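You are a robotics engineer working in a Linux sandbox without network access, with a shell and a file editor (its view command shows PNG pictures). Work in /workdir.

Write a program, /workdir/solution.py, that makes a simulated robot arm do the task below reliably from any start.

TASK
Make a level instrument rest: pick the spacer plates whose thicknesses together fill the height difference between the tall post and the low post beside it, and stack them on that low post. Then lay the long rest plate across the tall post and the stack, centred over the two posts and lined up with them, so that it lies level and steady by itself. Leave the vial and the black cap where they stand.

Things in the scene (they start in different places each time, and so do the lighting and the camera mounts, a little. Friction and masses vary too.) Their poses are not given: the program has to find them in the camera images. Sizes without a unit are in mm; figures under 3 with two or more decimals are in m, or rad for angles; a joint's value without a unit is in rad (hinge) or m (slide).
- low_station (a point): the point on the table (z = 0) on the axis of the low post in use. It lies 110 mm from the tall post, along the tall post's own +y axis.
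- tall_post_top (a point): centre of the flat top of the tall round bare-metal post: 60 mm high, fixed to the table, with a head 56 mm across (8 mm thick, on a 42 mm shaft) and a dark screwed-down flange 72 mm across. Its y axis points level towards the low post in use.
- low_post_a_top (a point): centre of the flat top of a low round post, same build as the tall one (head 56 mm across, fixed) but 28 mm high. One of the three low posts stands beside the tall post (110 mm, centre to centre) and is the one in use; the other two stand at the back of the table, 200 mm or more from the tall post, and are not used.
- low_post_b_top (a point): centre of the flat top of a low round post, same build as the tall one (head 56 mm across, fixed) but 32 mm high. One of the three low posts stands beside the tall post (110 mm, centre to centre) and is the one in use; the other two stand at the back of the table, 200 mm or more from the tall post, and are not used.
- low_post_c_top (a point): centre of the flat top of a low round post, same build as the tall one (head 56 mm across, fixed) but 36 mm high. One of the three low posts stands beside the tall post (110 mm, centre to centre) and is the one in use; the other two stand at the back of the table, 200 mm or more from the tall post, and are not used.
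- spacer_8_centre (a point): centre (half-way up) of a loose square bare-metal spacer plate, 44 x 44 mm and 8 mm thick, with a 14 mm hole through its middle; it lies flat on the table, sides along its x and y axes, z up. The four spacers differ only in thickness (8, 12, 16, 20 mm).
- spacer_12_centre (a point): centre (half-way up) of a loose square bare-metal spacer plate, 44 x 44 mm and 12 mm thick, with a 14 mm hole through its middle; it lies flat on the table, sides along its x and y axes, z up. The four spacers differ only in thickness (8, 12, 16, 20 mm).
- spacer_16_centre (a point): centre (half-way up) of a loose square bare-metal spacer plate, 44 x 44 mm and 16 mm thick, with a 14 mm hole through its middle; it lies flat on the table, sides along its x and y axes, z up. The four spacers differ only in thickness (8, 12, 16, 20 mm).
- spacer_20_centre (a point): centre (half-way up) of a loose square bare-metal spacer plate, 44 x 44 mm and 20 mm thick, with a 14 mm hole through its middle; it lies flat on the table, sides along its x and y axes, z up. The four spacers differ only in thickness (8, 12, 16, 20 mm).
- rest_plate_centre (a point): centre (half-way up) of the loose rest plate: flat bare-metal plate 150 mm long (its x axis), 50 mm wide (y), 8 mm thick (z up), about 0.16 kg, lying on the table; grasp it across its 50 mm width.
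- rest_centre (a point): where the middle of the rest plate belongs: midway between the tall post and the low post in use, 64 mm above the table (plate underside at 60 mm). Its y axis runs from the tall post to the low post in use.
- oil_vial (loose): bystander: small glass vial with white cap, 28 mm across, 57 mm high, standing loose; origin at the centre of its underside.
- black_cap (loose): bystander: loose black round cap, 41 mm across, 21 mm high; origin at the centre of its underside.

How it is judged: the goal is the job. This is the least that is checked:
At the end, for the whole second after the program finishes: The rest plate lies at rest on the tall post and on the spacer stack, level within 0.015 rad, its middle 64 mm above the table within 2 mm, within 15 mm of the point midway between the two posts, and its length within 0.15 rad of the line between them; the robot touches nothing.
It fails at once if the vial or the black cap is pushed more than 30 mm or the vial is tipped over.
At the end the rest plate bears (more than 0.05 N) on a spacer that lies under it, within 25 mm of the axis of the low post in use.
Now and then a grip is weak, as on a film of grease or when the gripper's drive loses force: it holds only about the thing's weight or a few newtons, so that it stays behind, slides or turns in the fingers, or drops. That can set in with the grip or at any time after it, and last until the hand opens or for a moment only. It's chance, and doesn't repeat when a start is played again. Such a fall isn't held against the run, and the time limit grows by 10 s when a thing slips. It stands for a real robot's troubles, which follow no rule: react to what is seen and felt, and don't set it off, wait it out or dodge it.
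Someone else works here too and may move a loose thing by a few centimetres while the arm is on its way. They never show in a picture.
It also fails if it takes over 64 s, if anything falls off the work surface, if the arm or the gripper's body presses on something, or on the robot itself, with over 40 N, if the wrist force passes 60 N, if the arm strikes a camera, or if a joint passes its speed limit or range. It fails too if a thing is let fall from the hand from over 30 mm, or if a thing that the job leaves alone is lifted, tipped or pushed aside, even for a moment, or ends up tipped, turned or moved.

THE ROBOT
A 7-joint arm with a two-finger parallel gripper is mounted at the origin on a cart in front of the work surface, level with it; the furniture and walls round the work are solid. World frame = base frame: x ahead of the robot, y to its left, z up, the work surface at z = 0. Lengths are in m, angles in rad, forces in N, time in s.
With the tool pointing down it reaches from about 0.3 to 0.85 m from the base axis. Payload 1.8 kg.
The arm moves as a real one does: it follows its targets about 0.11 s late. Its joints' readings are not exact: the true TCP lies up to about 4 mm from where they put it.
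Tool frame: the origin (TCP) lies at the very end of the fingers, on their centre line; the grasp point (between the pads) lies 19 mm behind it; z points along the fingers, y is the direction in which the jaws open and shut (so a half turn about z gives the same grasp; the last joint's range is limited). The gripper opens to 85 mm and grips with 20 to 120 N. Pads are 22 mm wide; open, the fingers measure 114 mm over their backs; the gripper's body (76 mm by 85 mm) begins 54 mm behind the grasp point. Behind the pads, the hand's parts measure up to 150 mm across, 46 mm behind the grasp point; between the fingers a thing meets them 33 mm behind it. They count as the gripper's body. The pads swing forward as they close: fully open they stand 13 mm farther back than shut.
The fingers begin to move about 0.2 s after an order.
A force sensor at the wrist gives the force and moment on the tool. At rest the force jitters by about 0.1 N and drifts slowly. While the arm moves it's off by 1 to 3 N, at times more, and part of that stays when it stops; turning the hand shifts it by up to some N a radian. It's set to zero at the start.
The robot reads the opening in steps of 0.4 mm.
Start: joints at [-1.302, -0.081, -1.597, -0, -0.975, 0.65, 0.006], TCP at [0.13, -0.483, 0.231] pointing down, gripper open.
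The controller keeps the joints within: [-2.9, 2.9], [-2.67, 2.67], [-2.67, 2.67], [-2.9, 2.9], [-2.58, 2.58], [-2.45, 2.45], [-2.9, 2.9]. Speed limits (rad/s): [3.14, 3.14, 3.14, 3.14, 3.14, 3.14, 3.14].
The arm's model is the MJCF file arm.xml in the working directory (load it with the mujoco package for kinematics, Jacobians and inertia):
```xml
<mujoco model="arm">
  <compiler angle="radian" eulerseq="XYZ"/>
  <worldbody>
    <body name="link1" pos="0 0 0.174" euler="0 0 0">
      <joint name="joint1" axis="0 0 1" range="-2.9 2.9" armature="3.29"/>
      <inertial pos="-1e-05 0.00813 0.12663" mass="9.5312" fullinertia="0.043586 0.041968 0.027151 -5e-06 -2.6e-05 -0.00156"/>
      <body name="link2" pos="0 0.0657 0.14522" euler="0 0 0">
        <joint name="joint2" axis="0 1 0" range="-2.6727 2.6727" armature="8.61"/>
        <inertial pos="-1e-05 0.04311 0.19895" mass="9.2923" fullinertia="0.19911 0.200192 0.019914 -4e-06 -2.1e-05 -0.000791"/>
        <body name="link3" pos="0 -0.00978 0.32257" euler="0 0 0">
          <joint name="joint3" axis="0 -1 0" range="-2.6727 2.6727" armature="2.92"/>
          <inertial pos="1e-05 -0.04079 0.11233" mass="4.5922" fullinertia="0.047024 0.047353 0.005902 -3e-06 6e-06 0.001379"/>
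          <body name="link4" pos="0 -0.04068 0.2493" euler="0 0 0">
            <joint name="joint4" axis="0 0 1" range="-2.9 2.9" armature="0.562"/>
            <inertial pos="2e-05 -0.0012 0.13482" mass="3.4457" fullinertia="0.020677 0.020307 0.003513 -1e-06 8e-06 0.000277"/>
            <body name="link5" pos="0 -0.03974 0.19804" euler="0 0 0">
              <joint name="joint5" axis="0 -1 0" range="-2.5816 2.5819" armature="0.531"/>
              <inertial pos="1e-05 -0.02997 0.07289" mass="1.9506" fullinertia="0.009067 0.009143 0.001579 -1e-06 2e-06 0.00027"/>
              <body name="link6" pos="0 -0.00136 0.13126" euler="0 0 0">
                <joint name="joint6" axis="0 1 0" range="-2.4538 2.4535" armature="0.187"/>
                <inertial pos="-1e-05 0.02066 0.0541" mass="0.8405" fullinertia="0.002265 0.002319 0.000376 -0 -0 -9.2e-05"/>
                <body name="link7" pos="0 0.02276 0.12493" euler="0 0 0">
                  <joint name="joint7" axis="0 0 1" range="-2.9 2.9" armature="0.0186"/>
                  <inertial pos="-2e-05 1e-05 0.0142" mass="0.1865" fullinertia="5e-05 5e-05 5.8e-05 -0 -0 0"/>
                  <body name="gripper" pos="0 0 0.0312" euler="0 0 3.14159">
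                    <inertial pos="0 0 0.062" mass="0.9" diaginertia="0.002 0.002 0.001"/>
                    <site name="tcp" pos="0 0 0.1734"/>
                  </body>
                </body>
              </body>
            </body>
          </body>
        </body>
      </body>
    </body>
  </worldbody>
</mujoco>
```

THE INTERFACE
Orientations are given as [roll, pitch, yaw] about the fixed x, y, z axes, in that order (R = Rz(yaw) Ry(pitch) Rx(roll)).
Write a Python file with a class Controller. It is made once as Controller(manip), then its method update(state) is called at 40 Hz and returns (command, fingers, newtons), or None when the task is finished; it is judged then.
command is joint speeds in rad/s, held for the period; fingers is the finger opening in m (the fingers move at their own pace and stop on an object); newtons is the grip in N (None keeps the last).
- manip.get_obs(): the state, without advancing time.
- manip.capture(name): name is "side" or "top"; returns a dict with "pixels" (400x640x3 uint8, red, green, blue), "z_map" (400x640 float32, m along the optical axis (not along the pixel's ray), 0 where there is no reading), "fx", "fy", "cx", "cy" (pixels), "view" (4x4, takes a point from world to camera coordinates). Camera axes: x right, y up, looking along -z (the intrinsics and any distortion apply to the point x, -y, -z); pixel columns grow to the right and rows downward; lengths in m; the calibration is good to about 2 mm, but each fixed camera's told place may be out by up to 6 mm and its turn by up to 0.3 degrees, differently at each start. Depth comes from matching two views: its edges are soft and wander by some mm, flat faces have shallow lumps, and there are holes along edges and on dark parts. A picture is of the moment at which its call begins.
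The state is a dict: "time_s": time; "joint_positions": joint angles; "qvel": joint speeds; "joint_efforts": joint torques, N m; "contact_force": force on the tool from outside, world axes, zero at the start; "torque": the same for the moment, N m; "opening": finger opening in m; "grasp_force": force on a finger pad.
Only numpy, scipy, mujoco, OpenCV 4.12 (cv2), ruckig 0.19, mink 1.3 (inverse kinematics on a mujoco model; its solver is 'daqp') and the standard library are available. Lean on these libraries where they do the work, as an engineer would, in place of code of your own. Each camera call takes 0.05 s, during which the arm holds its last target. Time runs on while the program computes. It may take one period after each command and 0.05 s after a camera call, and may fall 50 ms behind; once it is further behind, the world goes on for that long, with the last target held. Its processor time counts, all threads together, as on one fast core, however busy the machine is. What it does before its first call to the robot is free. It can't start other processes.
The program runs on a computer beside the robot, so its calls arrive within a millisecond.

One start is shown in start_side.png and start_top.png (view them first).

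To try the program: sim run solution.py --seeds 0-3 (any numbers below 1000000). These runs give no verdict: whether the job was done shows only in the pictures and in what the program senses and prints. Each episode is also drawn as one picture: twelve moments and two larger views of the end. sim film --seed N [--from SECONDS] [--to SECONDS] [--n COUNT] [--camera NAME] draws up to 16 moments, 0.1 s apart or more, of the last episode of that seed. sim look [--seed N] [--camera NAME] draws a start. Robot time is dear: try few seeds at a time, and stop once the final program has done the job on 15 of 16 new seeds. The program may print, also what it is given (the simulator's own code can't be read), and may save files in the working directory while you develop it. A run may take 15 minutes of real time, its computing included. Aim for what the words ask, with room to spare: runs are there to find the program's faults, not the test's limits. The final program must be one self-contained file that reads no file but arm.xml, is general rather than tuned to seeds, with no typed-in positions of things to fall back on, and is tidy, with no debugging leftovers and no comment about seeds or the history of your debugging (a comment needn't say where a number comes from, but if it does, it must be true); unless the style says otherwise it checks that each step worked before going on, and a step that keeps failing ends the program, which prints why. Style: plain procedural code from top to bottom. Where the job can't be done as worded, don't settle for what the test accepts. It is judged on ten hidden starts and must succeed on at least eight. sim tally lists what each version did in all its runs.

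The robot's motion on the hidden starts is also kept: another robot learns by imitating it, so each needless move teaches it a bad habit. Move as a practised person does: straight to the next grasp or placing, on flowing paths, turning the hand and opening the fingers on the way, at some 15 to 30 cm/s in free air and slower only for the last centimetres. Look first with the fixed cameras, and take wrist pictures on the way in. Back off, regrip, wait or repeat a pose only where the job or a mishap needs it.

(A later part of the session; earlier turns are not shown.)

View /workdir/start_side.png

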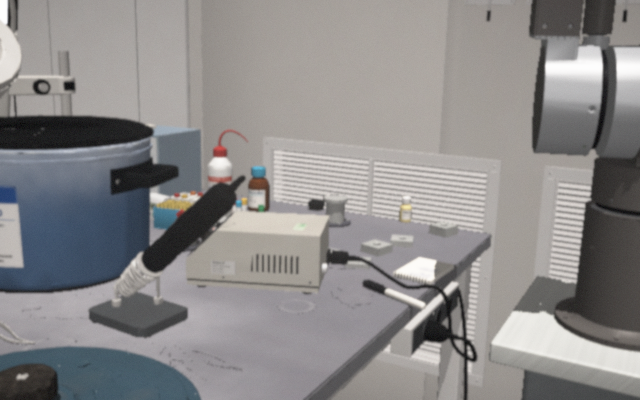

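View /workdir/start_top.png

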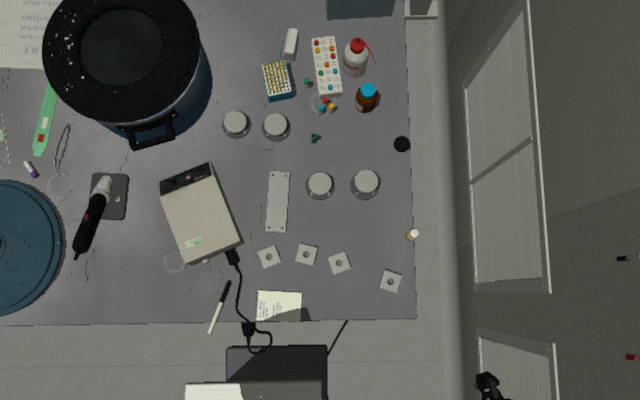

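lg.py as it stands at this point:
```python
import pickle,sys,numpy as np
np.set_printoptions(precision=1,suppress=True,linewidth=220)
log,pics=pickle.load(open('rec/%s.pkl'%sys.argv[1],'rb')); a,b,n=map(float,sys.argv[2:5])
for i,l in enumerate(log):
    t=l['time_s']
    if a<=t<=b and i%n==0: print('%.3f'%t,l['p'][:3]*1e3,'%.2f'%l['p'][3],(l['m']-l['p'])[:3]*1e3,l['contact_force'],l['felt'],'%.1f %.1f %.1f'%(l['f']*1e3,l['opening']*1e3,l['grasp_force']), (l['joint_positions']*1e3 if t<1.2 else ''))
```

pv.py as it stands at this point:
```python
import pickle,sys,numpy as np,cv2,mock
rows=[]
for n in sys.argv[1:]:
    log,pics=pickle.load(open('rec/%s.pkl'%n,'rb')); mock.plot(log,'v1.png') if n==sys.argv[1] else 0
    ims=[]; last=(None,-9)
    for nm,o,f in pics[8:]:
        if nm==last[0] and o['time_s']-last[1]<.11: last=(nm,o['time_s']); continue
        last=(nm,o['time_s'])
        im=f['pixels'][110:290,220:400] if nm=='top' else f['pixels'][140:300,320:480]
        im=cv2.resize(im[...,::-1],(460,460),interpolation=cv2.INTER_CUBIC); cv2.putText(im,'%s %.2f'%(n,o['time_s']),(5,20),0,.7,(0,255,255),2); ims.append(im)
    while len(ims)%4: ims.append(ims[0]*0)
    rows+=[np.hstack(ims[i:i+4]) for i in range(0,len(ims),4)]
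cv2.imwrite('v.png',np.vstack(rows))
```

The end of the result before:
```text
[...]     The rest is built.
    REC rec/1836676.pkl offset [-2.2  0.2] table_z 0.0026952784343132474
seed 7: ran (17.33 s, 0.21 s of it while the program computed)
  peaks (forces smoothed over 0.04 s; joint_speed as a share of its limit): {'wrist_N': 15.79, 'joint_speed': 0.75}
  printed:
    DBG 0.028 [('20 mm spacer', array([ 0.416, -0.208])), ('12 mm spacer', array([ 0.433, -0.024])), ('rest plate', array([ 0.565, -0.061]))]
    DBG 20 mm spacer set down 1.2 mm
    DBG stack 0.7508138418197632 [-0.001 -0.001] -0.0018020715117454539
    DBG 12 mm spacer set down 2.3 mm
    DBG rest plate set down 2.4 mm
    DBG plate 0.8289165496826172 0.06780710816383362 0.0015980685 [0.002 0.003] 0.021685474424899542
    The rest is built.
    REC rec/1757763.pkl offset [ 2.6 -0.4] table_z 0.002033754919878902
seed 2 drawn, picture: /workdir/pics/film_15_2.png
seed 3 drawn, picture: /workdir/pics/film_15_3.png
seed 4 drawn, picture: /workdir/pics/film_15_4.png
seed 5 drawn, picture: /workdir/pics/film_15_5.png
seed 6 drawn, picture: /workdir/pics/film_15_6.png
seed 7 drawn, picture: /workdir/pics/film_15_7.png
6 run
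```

```bash
cd /workdir; python lg.py 1430590 4.7 5.1 2; python lg.py 1430590 10.6 12.6 1; python pv.py 1430590 1509047; python - <<'E'
import pickle,glob,numpy as np
for f in sorted(glob.glob('rec/*.pkl')):
    log,pics=pickle.load(open(f,'rb')); g=np.array([l['grasp_force']>15 for l in log]); 
    print(f)
    for i in np.nonzero(np.diff(g))[0]: print('  ',round(log[i]['time_s'],2),(log[i]['m']*[1e3,1e3,1e3,1]).round(2),((log[i]['m']-log[i]['p'])[:3]*1e3).round(1))
E
```

View /workdir/v.png

```text
4.742 [ 554.  -236.7   60.6] -3.22 [-31.3 -13.8   3.4] [ 0.4 -0.4 -0.4] [ 0.6 -0.3  0. ] 32.0 43.1 31.7 
4.792 [ 566.5 -231.6   60.6] -3.25 [-31.4 -13.8   3.3] [ 0.6  0.5 -1.2] [ 0.6  0.6 -0.7] 32.0 43.1 31.7 
4.842 [ 578.9 -226.5   60.6] -3.27 [-31.3 -13.7   3.2] [ 0.2  1.  -1.2] [ 0.2  0.9 -0.5] 32.0 43.1 31.7 
4.892 [ 590.1 -221.5   60.4] -3.30 [-30.1 -13.7   3.3] [-0.  -0.8 -0.9] [-0.1 -0.8 -0.1] 32.0 43.1 31.7 
4.942 [ 599.2 -216.4   59.1] -3.33 [-26.8 -13.7   4.5] [ 0.2 -0.4 -1.3] [ 0.2 -0.3 -0.4] 32.0 43.1 31.7 
4.992 [ 605.6 -211.7   56. ] -3.35 [-21.2 -13.3   7.3] [-0.1 -0.6 -2.1] [-0.1 -0.4 -1.1] 32.0 43.1 31.7 
5.042 [ 609.3 -208.3   51.9] -3.37 [-14.  -11.7  10.5] [-0.2 -0.3 -0.7] [-0.2 -0.1  0.3] 32.0 43.1 31.7 
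5.092 [ 610.6 -206.9   47.9] -3.38 [-6.8 -8.1 12.4] [ 1.5 -0.5 -1.3] [ 1.3 -0.3 -0.3] 32.0 43.1 31.7 
10.617 [601.9 -47.3  71.3] -1.66 [  2.5 -23.7  14.3] [ 0.5  0.7 -0.3] [ 0.4  0.6 -0. ] 80.0 80.1 0.0 
10.642 [601.8 -44.7  67.1] -1.65 [  2.9 -22.1  17.8] [ 0.5  0.5 -0.4] [ 0.4  0.4 -0.1] 80.0 80.1 0.0 
10.667 [601.8 -42.7  62.4] -1.63 [  3.4 -19.8  21.4] [0.3 0.8 0.1] [0.2 0.6 0.3] 80.0 80.1 0.0 
10.692 [601.7 -41.5  57.3] -1.63 [  3.9 -17.   24.9] [0.8 1.8 1. ] [0.6 1.4 1.1] 80.0 80.1 0.0 
10.717 [601.6 -40.7  52. ] -1.62 [  4.3 -13.9  28. ] [0.4 1.8 1.2] [0.2 1.3 1.2] 80.0 80.1 0.0 
10.792 [601.5 -40.3  46.5] -1.62 [ 4.2 -5.6 23.4] [ 0.6  1.3 -0.8] [ 0.4  0.8 -0.8] 80.0 80.1 0.0 
10.817 [601.5 -40.2  41. ] -1.62 [ 3.1 -4.2 25.8] [-0.3  1.4 -0.9] [-0.5  0.8 -0.8] 80.0 80.1 0.0 
10.842 [601.5 -40.2  35.7] -1.62 [ 2.4 -3.5 28.5] [-1.7  0.9 -0.7] [-1.8  0.3 -0.5] 80.0 80.1 0.0 
10.867 [601.5 -40.2  30.7] -1.62 [ 2.9 -3.4 31.1] [-1.6  0.4  0.6] [-1.5 -0.2  0.7] 80.0 80.1 0.0 
10.892 [601.5 -40.2  26.1] -1.62 [ 4.4 -3.5 32.9] [-0.5  0.2  2.2] [-0.3 -0.4  2.2] 80.0 80.1 0.0 
10.917 [601.5 -40.2  22.1] -1.62 [ 5.9 -3.4 33.2] [1.  0.1 2.4] [ 1.  -0.4  2.2] 80.0 80.1 0.0 
10.942 [601.5 -40.2  18.8] -1.62 [ 6.5 -3.1 31.8] [1.2 0.1 1.6] [ 1.1 -0.4  1.2] 80.0 80.1 0.0 
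10.967 [601.5 -40.2  16.1] -1.62 [ 6.1 -2.8 29.1] [0.8 1.1 0.5] [0.6 0.6 0.2] 80.0 80.1 0.0 
10.992 [601.5 -40.2  13.9] -1.62 [ 5.  -2.6 25.6] [ 0.6  0.7 -0.4] [ 0.4  0.1 -0.6] 80.0 80.1 0.0 
11.017 [601.5 -40.2  12. ] -1.62 [ 3.7 -2.5 21.9] [-0.3  0.8 -0.8] [-0.4  0.2 -1. ] 80.0 80.1 0.0 
11.042 [601.5 -40.2  10.4] -1.62 [ 2.5 -2.6 18.5] [-0.3  0.6 -1.3] [-0.4 -0.  -1.3] 80.0 80.1 0.0 
11.067 [601.5 -40.2   9. ] -1.62 [ 1.5 -2.7 15.7] [-1.1  0.2 -0.8] [-1.1 -0.4 -0.8] 80.0 80.1 0.0 
11.092 [601.5 -40.2   7.6] -1.62 [ 1.1 -2.8 13.6] [-1.   0.3 -1. ] [-0.9 -0.2 -0.8] 80.0 80.1 0.0 
11.117 [601.5 -40.2   6.3] -1.62 [ 1.1 -2.7 12.1] [-1.   0.6 -0.8] [-0.8  0.1 -0.6] 80.0 80.1 0.0 
11.142 [601.5 -40.2   5.2] -1.62 [ 1.3 -2.5 11. ] [-0.4  0.6 -1. ] [-0.1  0.1 -0.7] 80.0 80.1 0.0 
11.167 [601.5 -40.2   4. ] -1.62 [ 1.6 -2.4 10.4] [-0.2  0.7 -0.5] [-0.   0.1 -0.2] 80.0 80.1 0.0 
11.192 [601.5 -40.2   2.9] -1.62 [ 1.9 -2.2  9.9] [-0.1  0.4  0. ] [ 0.1 -0.2  0.3] 80.0 80.1 0.0 
11.217 [601.5 -40.2   2. ] -1.62 [ 2.1 -2.   9.4] [0.  0.6 0.2] [0.2 0.  0.4] 80.0 80.1 0.0 
11.242 [601.5 -40.2   1.3] -1.62 [ 2.3 -1.8  8.7] [-0.1  0.2  0.1] [ 0.1 -0.3  0.3] 80.0 80.1 0.0 
11.267 [601.5 -40.2   1. ] -1.62 [ 2.3 -1.6  7.7] [ 0.1  0.6 -0.1] [0.2 0.1 0.1] 80.0 80.1 0.0 
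11.292 [601.5 -40.2   0.9] -1.62 [ 2.3 -1.4  6.4] [-0.1  0.7  0.2] [0.1 0.1 0.3] 38.0 80.1 0.0 
11.317 [601.5 -40.2   0.9] -1.62 [ 2.1 -1.2  5.1] [-0.2  0.3  0. ] [-0.  -0.2  0.1] 38.0 80.1 0.0 
11.492 [601.5 -40.2   0.9] -1.62 [ 0.2 -0.3  1. ] [-0.2  0.3 -0.3] [-0.1 -0.2 -0.2] 38.0 80.1 0.0 
11.517 [601.5 -40.2   0.9] -1.62 [ 0.5 -0.2  1.1] [ 0.1  0.3 -0.5] [ 0.2 -0.2 -0.3] 38.0 77.8 0.0 
11.542 [601.5 -40.2   0.9] -1.62 [ 0.7 -0.2  1.2] [ 0.1  0.3 -0.1] [ 0.2 -0.2  0.1] 38.0 74.3 0.0 
11.567 [601.5 -40.2   0.9] -1.62 [ 0.8 -0.1  1.3] [-0.   0.3 -0.1] [ 0.1 -0.1  0.1] 38.0 70.8 0.0 
11.592 [601.5 -40.2   0.9] -1.62 [ 0.8 -0.1  1.2] [0.  0.2 3.3] [ 0.1 -0.3  3.4] 38.0 67.4 2.0 
11.617 [601.5 -40.2   0.9] -1.62 [ 0.7 -1.5  1.7] [-1.8 -8.3 12.9] [-1.6 -8.6 12.7] 38.0 63.9 7.3 
11.642 [601.5 -40.2   0.9] -1.62 [ 1.  -2.4  2.8] [-2.8 -6.2 10.7] [-2.4 -6.3 10.4] 38.0 60.4 5.2 
11.667 [601.5 -40.2   0.9] -1.62 [ 1.2 -3.5  3.5] [-2.8 -8.3 16.4] [-2.3 -8.2 15.9] 38.0 56.6 8.1 
11.692 [601.5 -40.2   0.9] -1.62 [ 1.1 -5.1  3.9] [ -4.5 -15.3  26.3] [ -3.8 -15.1  25.7] 38.0 52.7 13.5 
11.717 [601.5 -40.2   0.9] -1.62 [ 1.1 -6.8  4.5] [ -5.  -18.7  28.1] [ -4.2 -18.4  27.4] 38.0 49.3 14.0 
11.742 [601.5 -40.2   0.9] -1.62 [ 1.6 -5.1  5.3] [-4.4  1.1 40.6] [-3.4  1.3 39.7] 38.0 45.4 20.3 
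11.767 [601.5 -40.2   0.9] -1.62 [ 1.9 -4.3  6.3] [-6.1 -2.3 41.1] [-5. -2. 40.] 38.0 41.6 31.0 
11.792 [601.5 -40.2   0.9] -1.62 [ 2.5 -2.9  6.6] [-5.3 -5.3 37.4] [-4.  -4.8 36.2] 80.0 38.9 21.0 
11.817 [601.5 -40.2   0.9] -1.62 [ 2.5 -2.8  6.6] [-5.7 -8.  47.5] [-4.2 -7.4 46.2] 80.0 38.5 27.3 
11.842 [601.5 -40.2   0.9] -1.62 [ 2.5 -2.9  6.6] [-5.3 -1.3 47.7] [-3.7 -0.6 46.2] 80.0 38.5 29.3 
11.867 [601.5 -40.2   0.9] -1.62 [ 2.5 -3.   6.7] [-4.9  4.  48.2] [-3.2  4.6 46.5] 80.0 38.5 30.6 
11.892 [601.5 -40.2   0.9] -1.62 [ 2.5 -3.5  6.8] [-5.8 -3.1 46.2] [-3.9 -2.4 44.4] 80.0 38.1 22.8 
11.917 [601.5 -40.2   0.9] -1.62 [ 2.5 -3.5  6.8] [-5.9 -6.7 48.9] [-3.9 -5.9 47. ] 80.0 38.1 24.4 
11.942 [601.5 -40.2   0.9] -1.62 [ 2.5 -3.5  6.8] [-5.9 -7.8 48.2] [-3.8 -6.8 46.1] 80.0 38.1 24.0 
11.967 [601.5 -40.2   0.9] -1.62 [ 2.5 -3.5  6.8] [-5.9 -5.2 49.1] [-3.6 -4.  46.9] 80.0 38.1 24.5 
11.992 [601.5 -40.2   0.9] -1.62 [ 2.5 -3.5  6.8] [-5.8 -3.2 49.3] [-3.4 -1.9 47. ] 80.0 38.1 24.6 
12.017 [601.5 -40.2   0.9] -1.62 [ 2.5 -2.3  6.5] [-4.6  5.7 44.4] [-2.   6.8 41.9] 80.0 40.4 22.1 
12.042 [601.5 -40.2   0.9] -1.62 [ 2.6 -0.6  6. ] [-3.7  6.9 42.8] [-1.   7.9 40.2] 80.0 43.9 21.6 
12.067 [601.5 -40.2   0.9] -1.62 [2.6 1.2 5.5] [-2.5  7.4 36.2] [ 0.2  8.2 33.4] 80.0 47.4 18.2 
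12.092 [601.5 -40.2   0.9] -1.62 [2.6 2.9 5. ] [-1.5 12.  30.6] [ 1.1 12.7 27.6] 80.0 51.2 15.3 
12.117 [601.5 -40.2   0.9] -1.62 [2.7 4.6 4.4] [ 0.2 17.3 26. ] [ 2.7 17.9 22.9] 80.0 55.1 13.3 
12.142 [601.5 -40.2   0.9] -1.62 [2.8 5.7 3.8] [ 1.4 16.2 18.9] [ 3.7 16.6 15.6] 80.0 58.5 9.5 
12.167 [601.5 -40.2   1. ] -1.62 [2.5 5.1 2.9] [ 2.2  7.8 10. ] [4.3 8.1 6.6] 80.0 62.4 5.3 
12.192 [601.5 -40.2   1.1] -1.62 [1.9 4.7 1.9] [2.3 7.3 7.5] [4.3 7.4 3.9] 80.0 65.8 3.8 
12.217 [601.5 -40.2   1.6] -1.62 [0.8 2.9 0.6] [ 1.8 -0.6 -0.2] [ 3.6 -0.5 -3.6] 80.0 69.3 0.0 
12.242 [601.5 -40.2   2.4] -1.62 [-0.9  1.8 -1. ] [-0.8 -0.6 -1. ] [ 0.9 -0.4 -4.3] 80.0 72.8 0.0 
12.267 [601.5 -40.2   3.9] -1.62 [-1.5  1.3 -2.9] [-1.2 -1.2 -0.9] [ 0.5 -0.9 -4.1] 80.0 76.2 0.0 
12.292 [601.5 -40.2   6. ] -1.62 [-1.1  1.5 -5.1] [-0.2 -1.3 -0.8] [ 1.3 -0.9 -3.8] 80.0 78.9 0.0 
12.317 [601.5 -40.2   8.8] -1.62 [-0.5  2.7 -7.5] [ 0.5  0.8 -0.5] [ 1.9  1.1 -3.3] 80.0 79.7 0.0 
12.342 [601.5 -40.2  12.2] -1.62 [ -0.    3.5 -10.4] [0.3 1.2 0.1] [ 1.5  1.3 -2.6] 80.0 80.1 0.0 
12.367 [601.5 -40.2  16.4] -1.62 [  0.2   3.8 -14.2] [0.8 2.2 0.4] [ 1.9  2.2 -2.2] 80.0 80.1 0.0 
12.392 [601.5 -40.2  21.1] -1.62 [ -0.1   3.2 -18.7] [2.  1.  0.3] [ 2.9  0.9 -2.1] 80.0 80.1 0.0 
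12.417 [601.5 -40.2  26.2] -1.62 [ -2.    2.4 -23.8] [ 1.6  0.3 -0.7] [ 2.4  0.1 -2.9] 80.0 80.1 0.0 
12.442 [601.5 -40.2  31.5] -1.62 [ -5.    1.9 -28.7] [ 0.4 -0.6 -1.8] [ 1.1 -0.6 -3.9] 80.0 80.1 0.0 
12.467 [601.5 -40.2  37. ] -1.62 [ -7.8   1.9 -32.6] [-1.7 -1.2 -2.8] [-0.9 -1.2 -4.7] 80.0 80.1 0.0 
12.492 [601.3 -40.4  42.5] -1.62 [ -9.1   2.6 -35.1] [-1.6 -0.6 -3.2] [-0.7 -0.5 -4.9] 80.0 80.1 0.0 
12.517 [600.8 -40.8  48. ] -1.62 [ -8.8   3.7 -36.1] [-1.  -0.  -2.8] [-0.1  0.1 -4.4] 80.0 80.1 0.0 
12.542 [600.  -41.7  53.5] -1.62 [ -6.8   4.8 -36. ] [-0.6  1.  -1.9] [ 0.2  1.  -3.4] 80.0 80.1 0.0 
12.567 [598.5 -43.   59. ] -1.62 [ -3.7   6.  -35.2] [ 0.4  1.2 -1.1] [ 1.2  1.1 -2.4] 80.0 80.1 0.0 
12.592 [596.4 -45.1  64.5] -1.62 [ -0.1   7.4 -34.3] [ 0.6 -0.2 -0.7] [ 1.2 -0.3 -1.9] 80.0 80.1 0.0 
rec/1430590.pkl
   3.72 [ 3.9043e+02 -3.1676e+02 -3.4000e-01 -2.7900e+00] [-1.1  0.6 -2.3]
   5.92 [ 611.76 -206.75   36.48    2.9 ] [ 0.9 -0.1 -0. ]
   7.89 [ 448.07 -116.65    3.44   -2.99] [ 0.2 -0.3  1.5]
   9.32 [ 601.9  -203.75   55.82    2.91] [-3.   4.5 -0.4]
   11.72 [602.53 -47.     5.42  -1.62] [ 1.1 -6.8  4.5]
   12.09 [604.1  -37.3    5.9   -1.61] [2.6 2.9 5. ]
rec/1509047.pkl
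   3.8 [ 381.62 -302.83   -0.93   -3.12] [-0.6  0.8 -2.4]
   6.1 [ 643.01 -191.52   28.1     2.88] [ 1.5 -0.6  0.1]
   8.62 [ 412.64 -120.69    2.26   -1.45] [ 0.4 -0.5  0.8]
   10.3 [ 638.59 -186.24   51.05   -1.82] [-3.5  5.3 -0.1]
   12.3 [615.56 -46.4    1.56  -1.36] [0.8 0.1 1.1]
   14.38 [ 6.3108e+02 -2.4384e+02  6.2180e+01 -2.6000e-01] [ 2.9 -0.4  0.1]
rec/1523464.pkl
   4.39 [452.53 -29.9   -0.86   2.91] [-1.2  0.2 -2.2]
   6.47 [ 622.79 -180.37   36.16    3.01] [ 1.  -0.3  0.1]
   8.67 [ 417.7  -323.4     2.69   -3.02] [-0.  -0.5  1.3]
   9.02 [ 411.02 -317.8     4.94   -3.02] [-11.7   0.9 -32.5]
   10.64 [ 621.74 -175.06   53.77    3.01] [ 2.2 -0.8 -0.7]
   10.82 [ 621.68 -174.85   53.28    3.01] [ 2.2 -0.6 -1.2]
   13.19 [592.16 -51.47   1.38  -1.66] [0.4 0.1 1. ]
   15.34 [ 6.1400e+02 -2.2602e+02  6.1860e+01 -1.3000e-01] [1.4 0.1 0. ]
rec/1757763.pkl
   4.03 [ 415.7  -207.4    -0.7    -3.12] [-0.1  0.4 -2.1]
   6.13 [ 615.89 -169.89   28.3     2.97] [ 1.7 -0.8 -0. ]
   8.43 [433.94 -24.12   2.19   2.87] [ 0.9 -0.2  0.8]
   10.03 [ 614.5  -166.02   51.02    2.98] [-2.2  3.8 -0.1]
   12.33 [568.15 -61.46   1.43  -1.72] [0.6 0.1 1. ]
   14.53 [ 6.0985e+02 -2.2261e+02  6.1950e+01 -1.7000e-01] [2.1 0.2 0.1]
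rec/1836676.pkl
   3.78 [ 4.1671e+02 -3.0971e+02 -3.6000e-01 -3.1200e+00] [-1.1  0.7 -2.4]
   5.86 [ 604.74 -198.02   36.39    3.07] [ 0.8 -0.3 -0. ]
   8.03 [423.71 -22.04   3.52   2.91] [ 0.6 -0.1  1.4]
   9.66 [ 596.76 -192.31   55.88    3.07] [-5.   5.3 -0.2]
   11.98 [587.41 -36.77   2.22  -1.56] [ 0.6 -0.5  1.1]
   14.16 [ 6.0086e+02 -2.5154e+02  6.2860e+01 -7.0000e-02] [ 3.1 -0.5  0.1]
```

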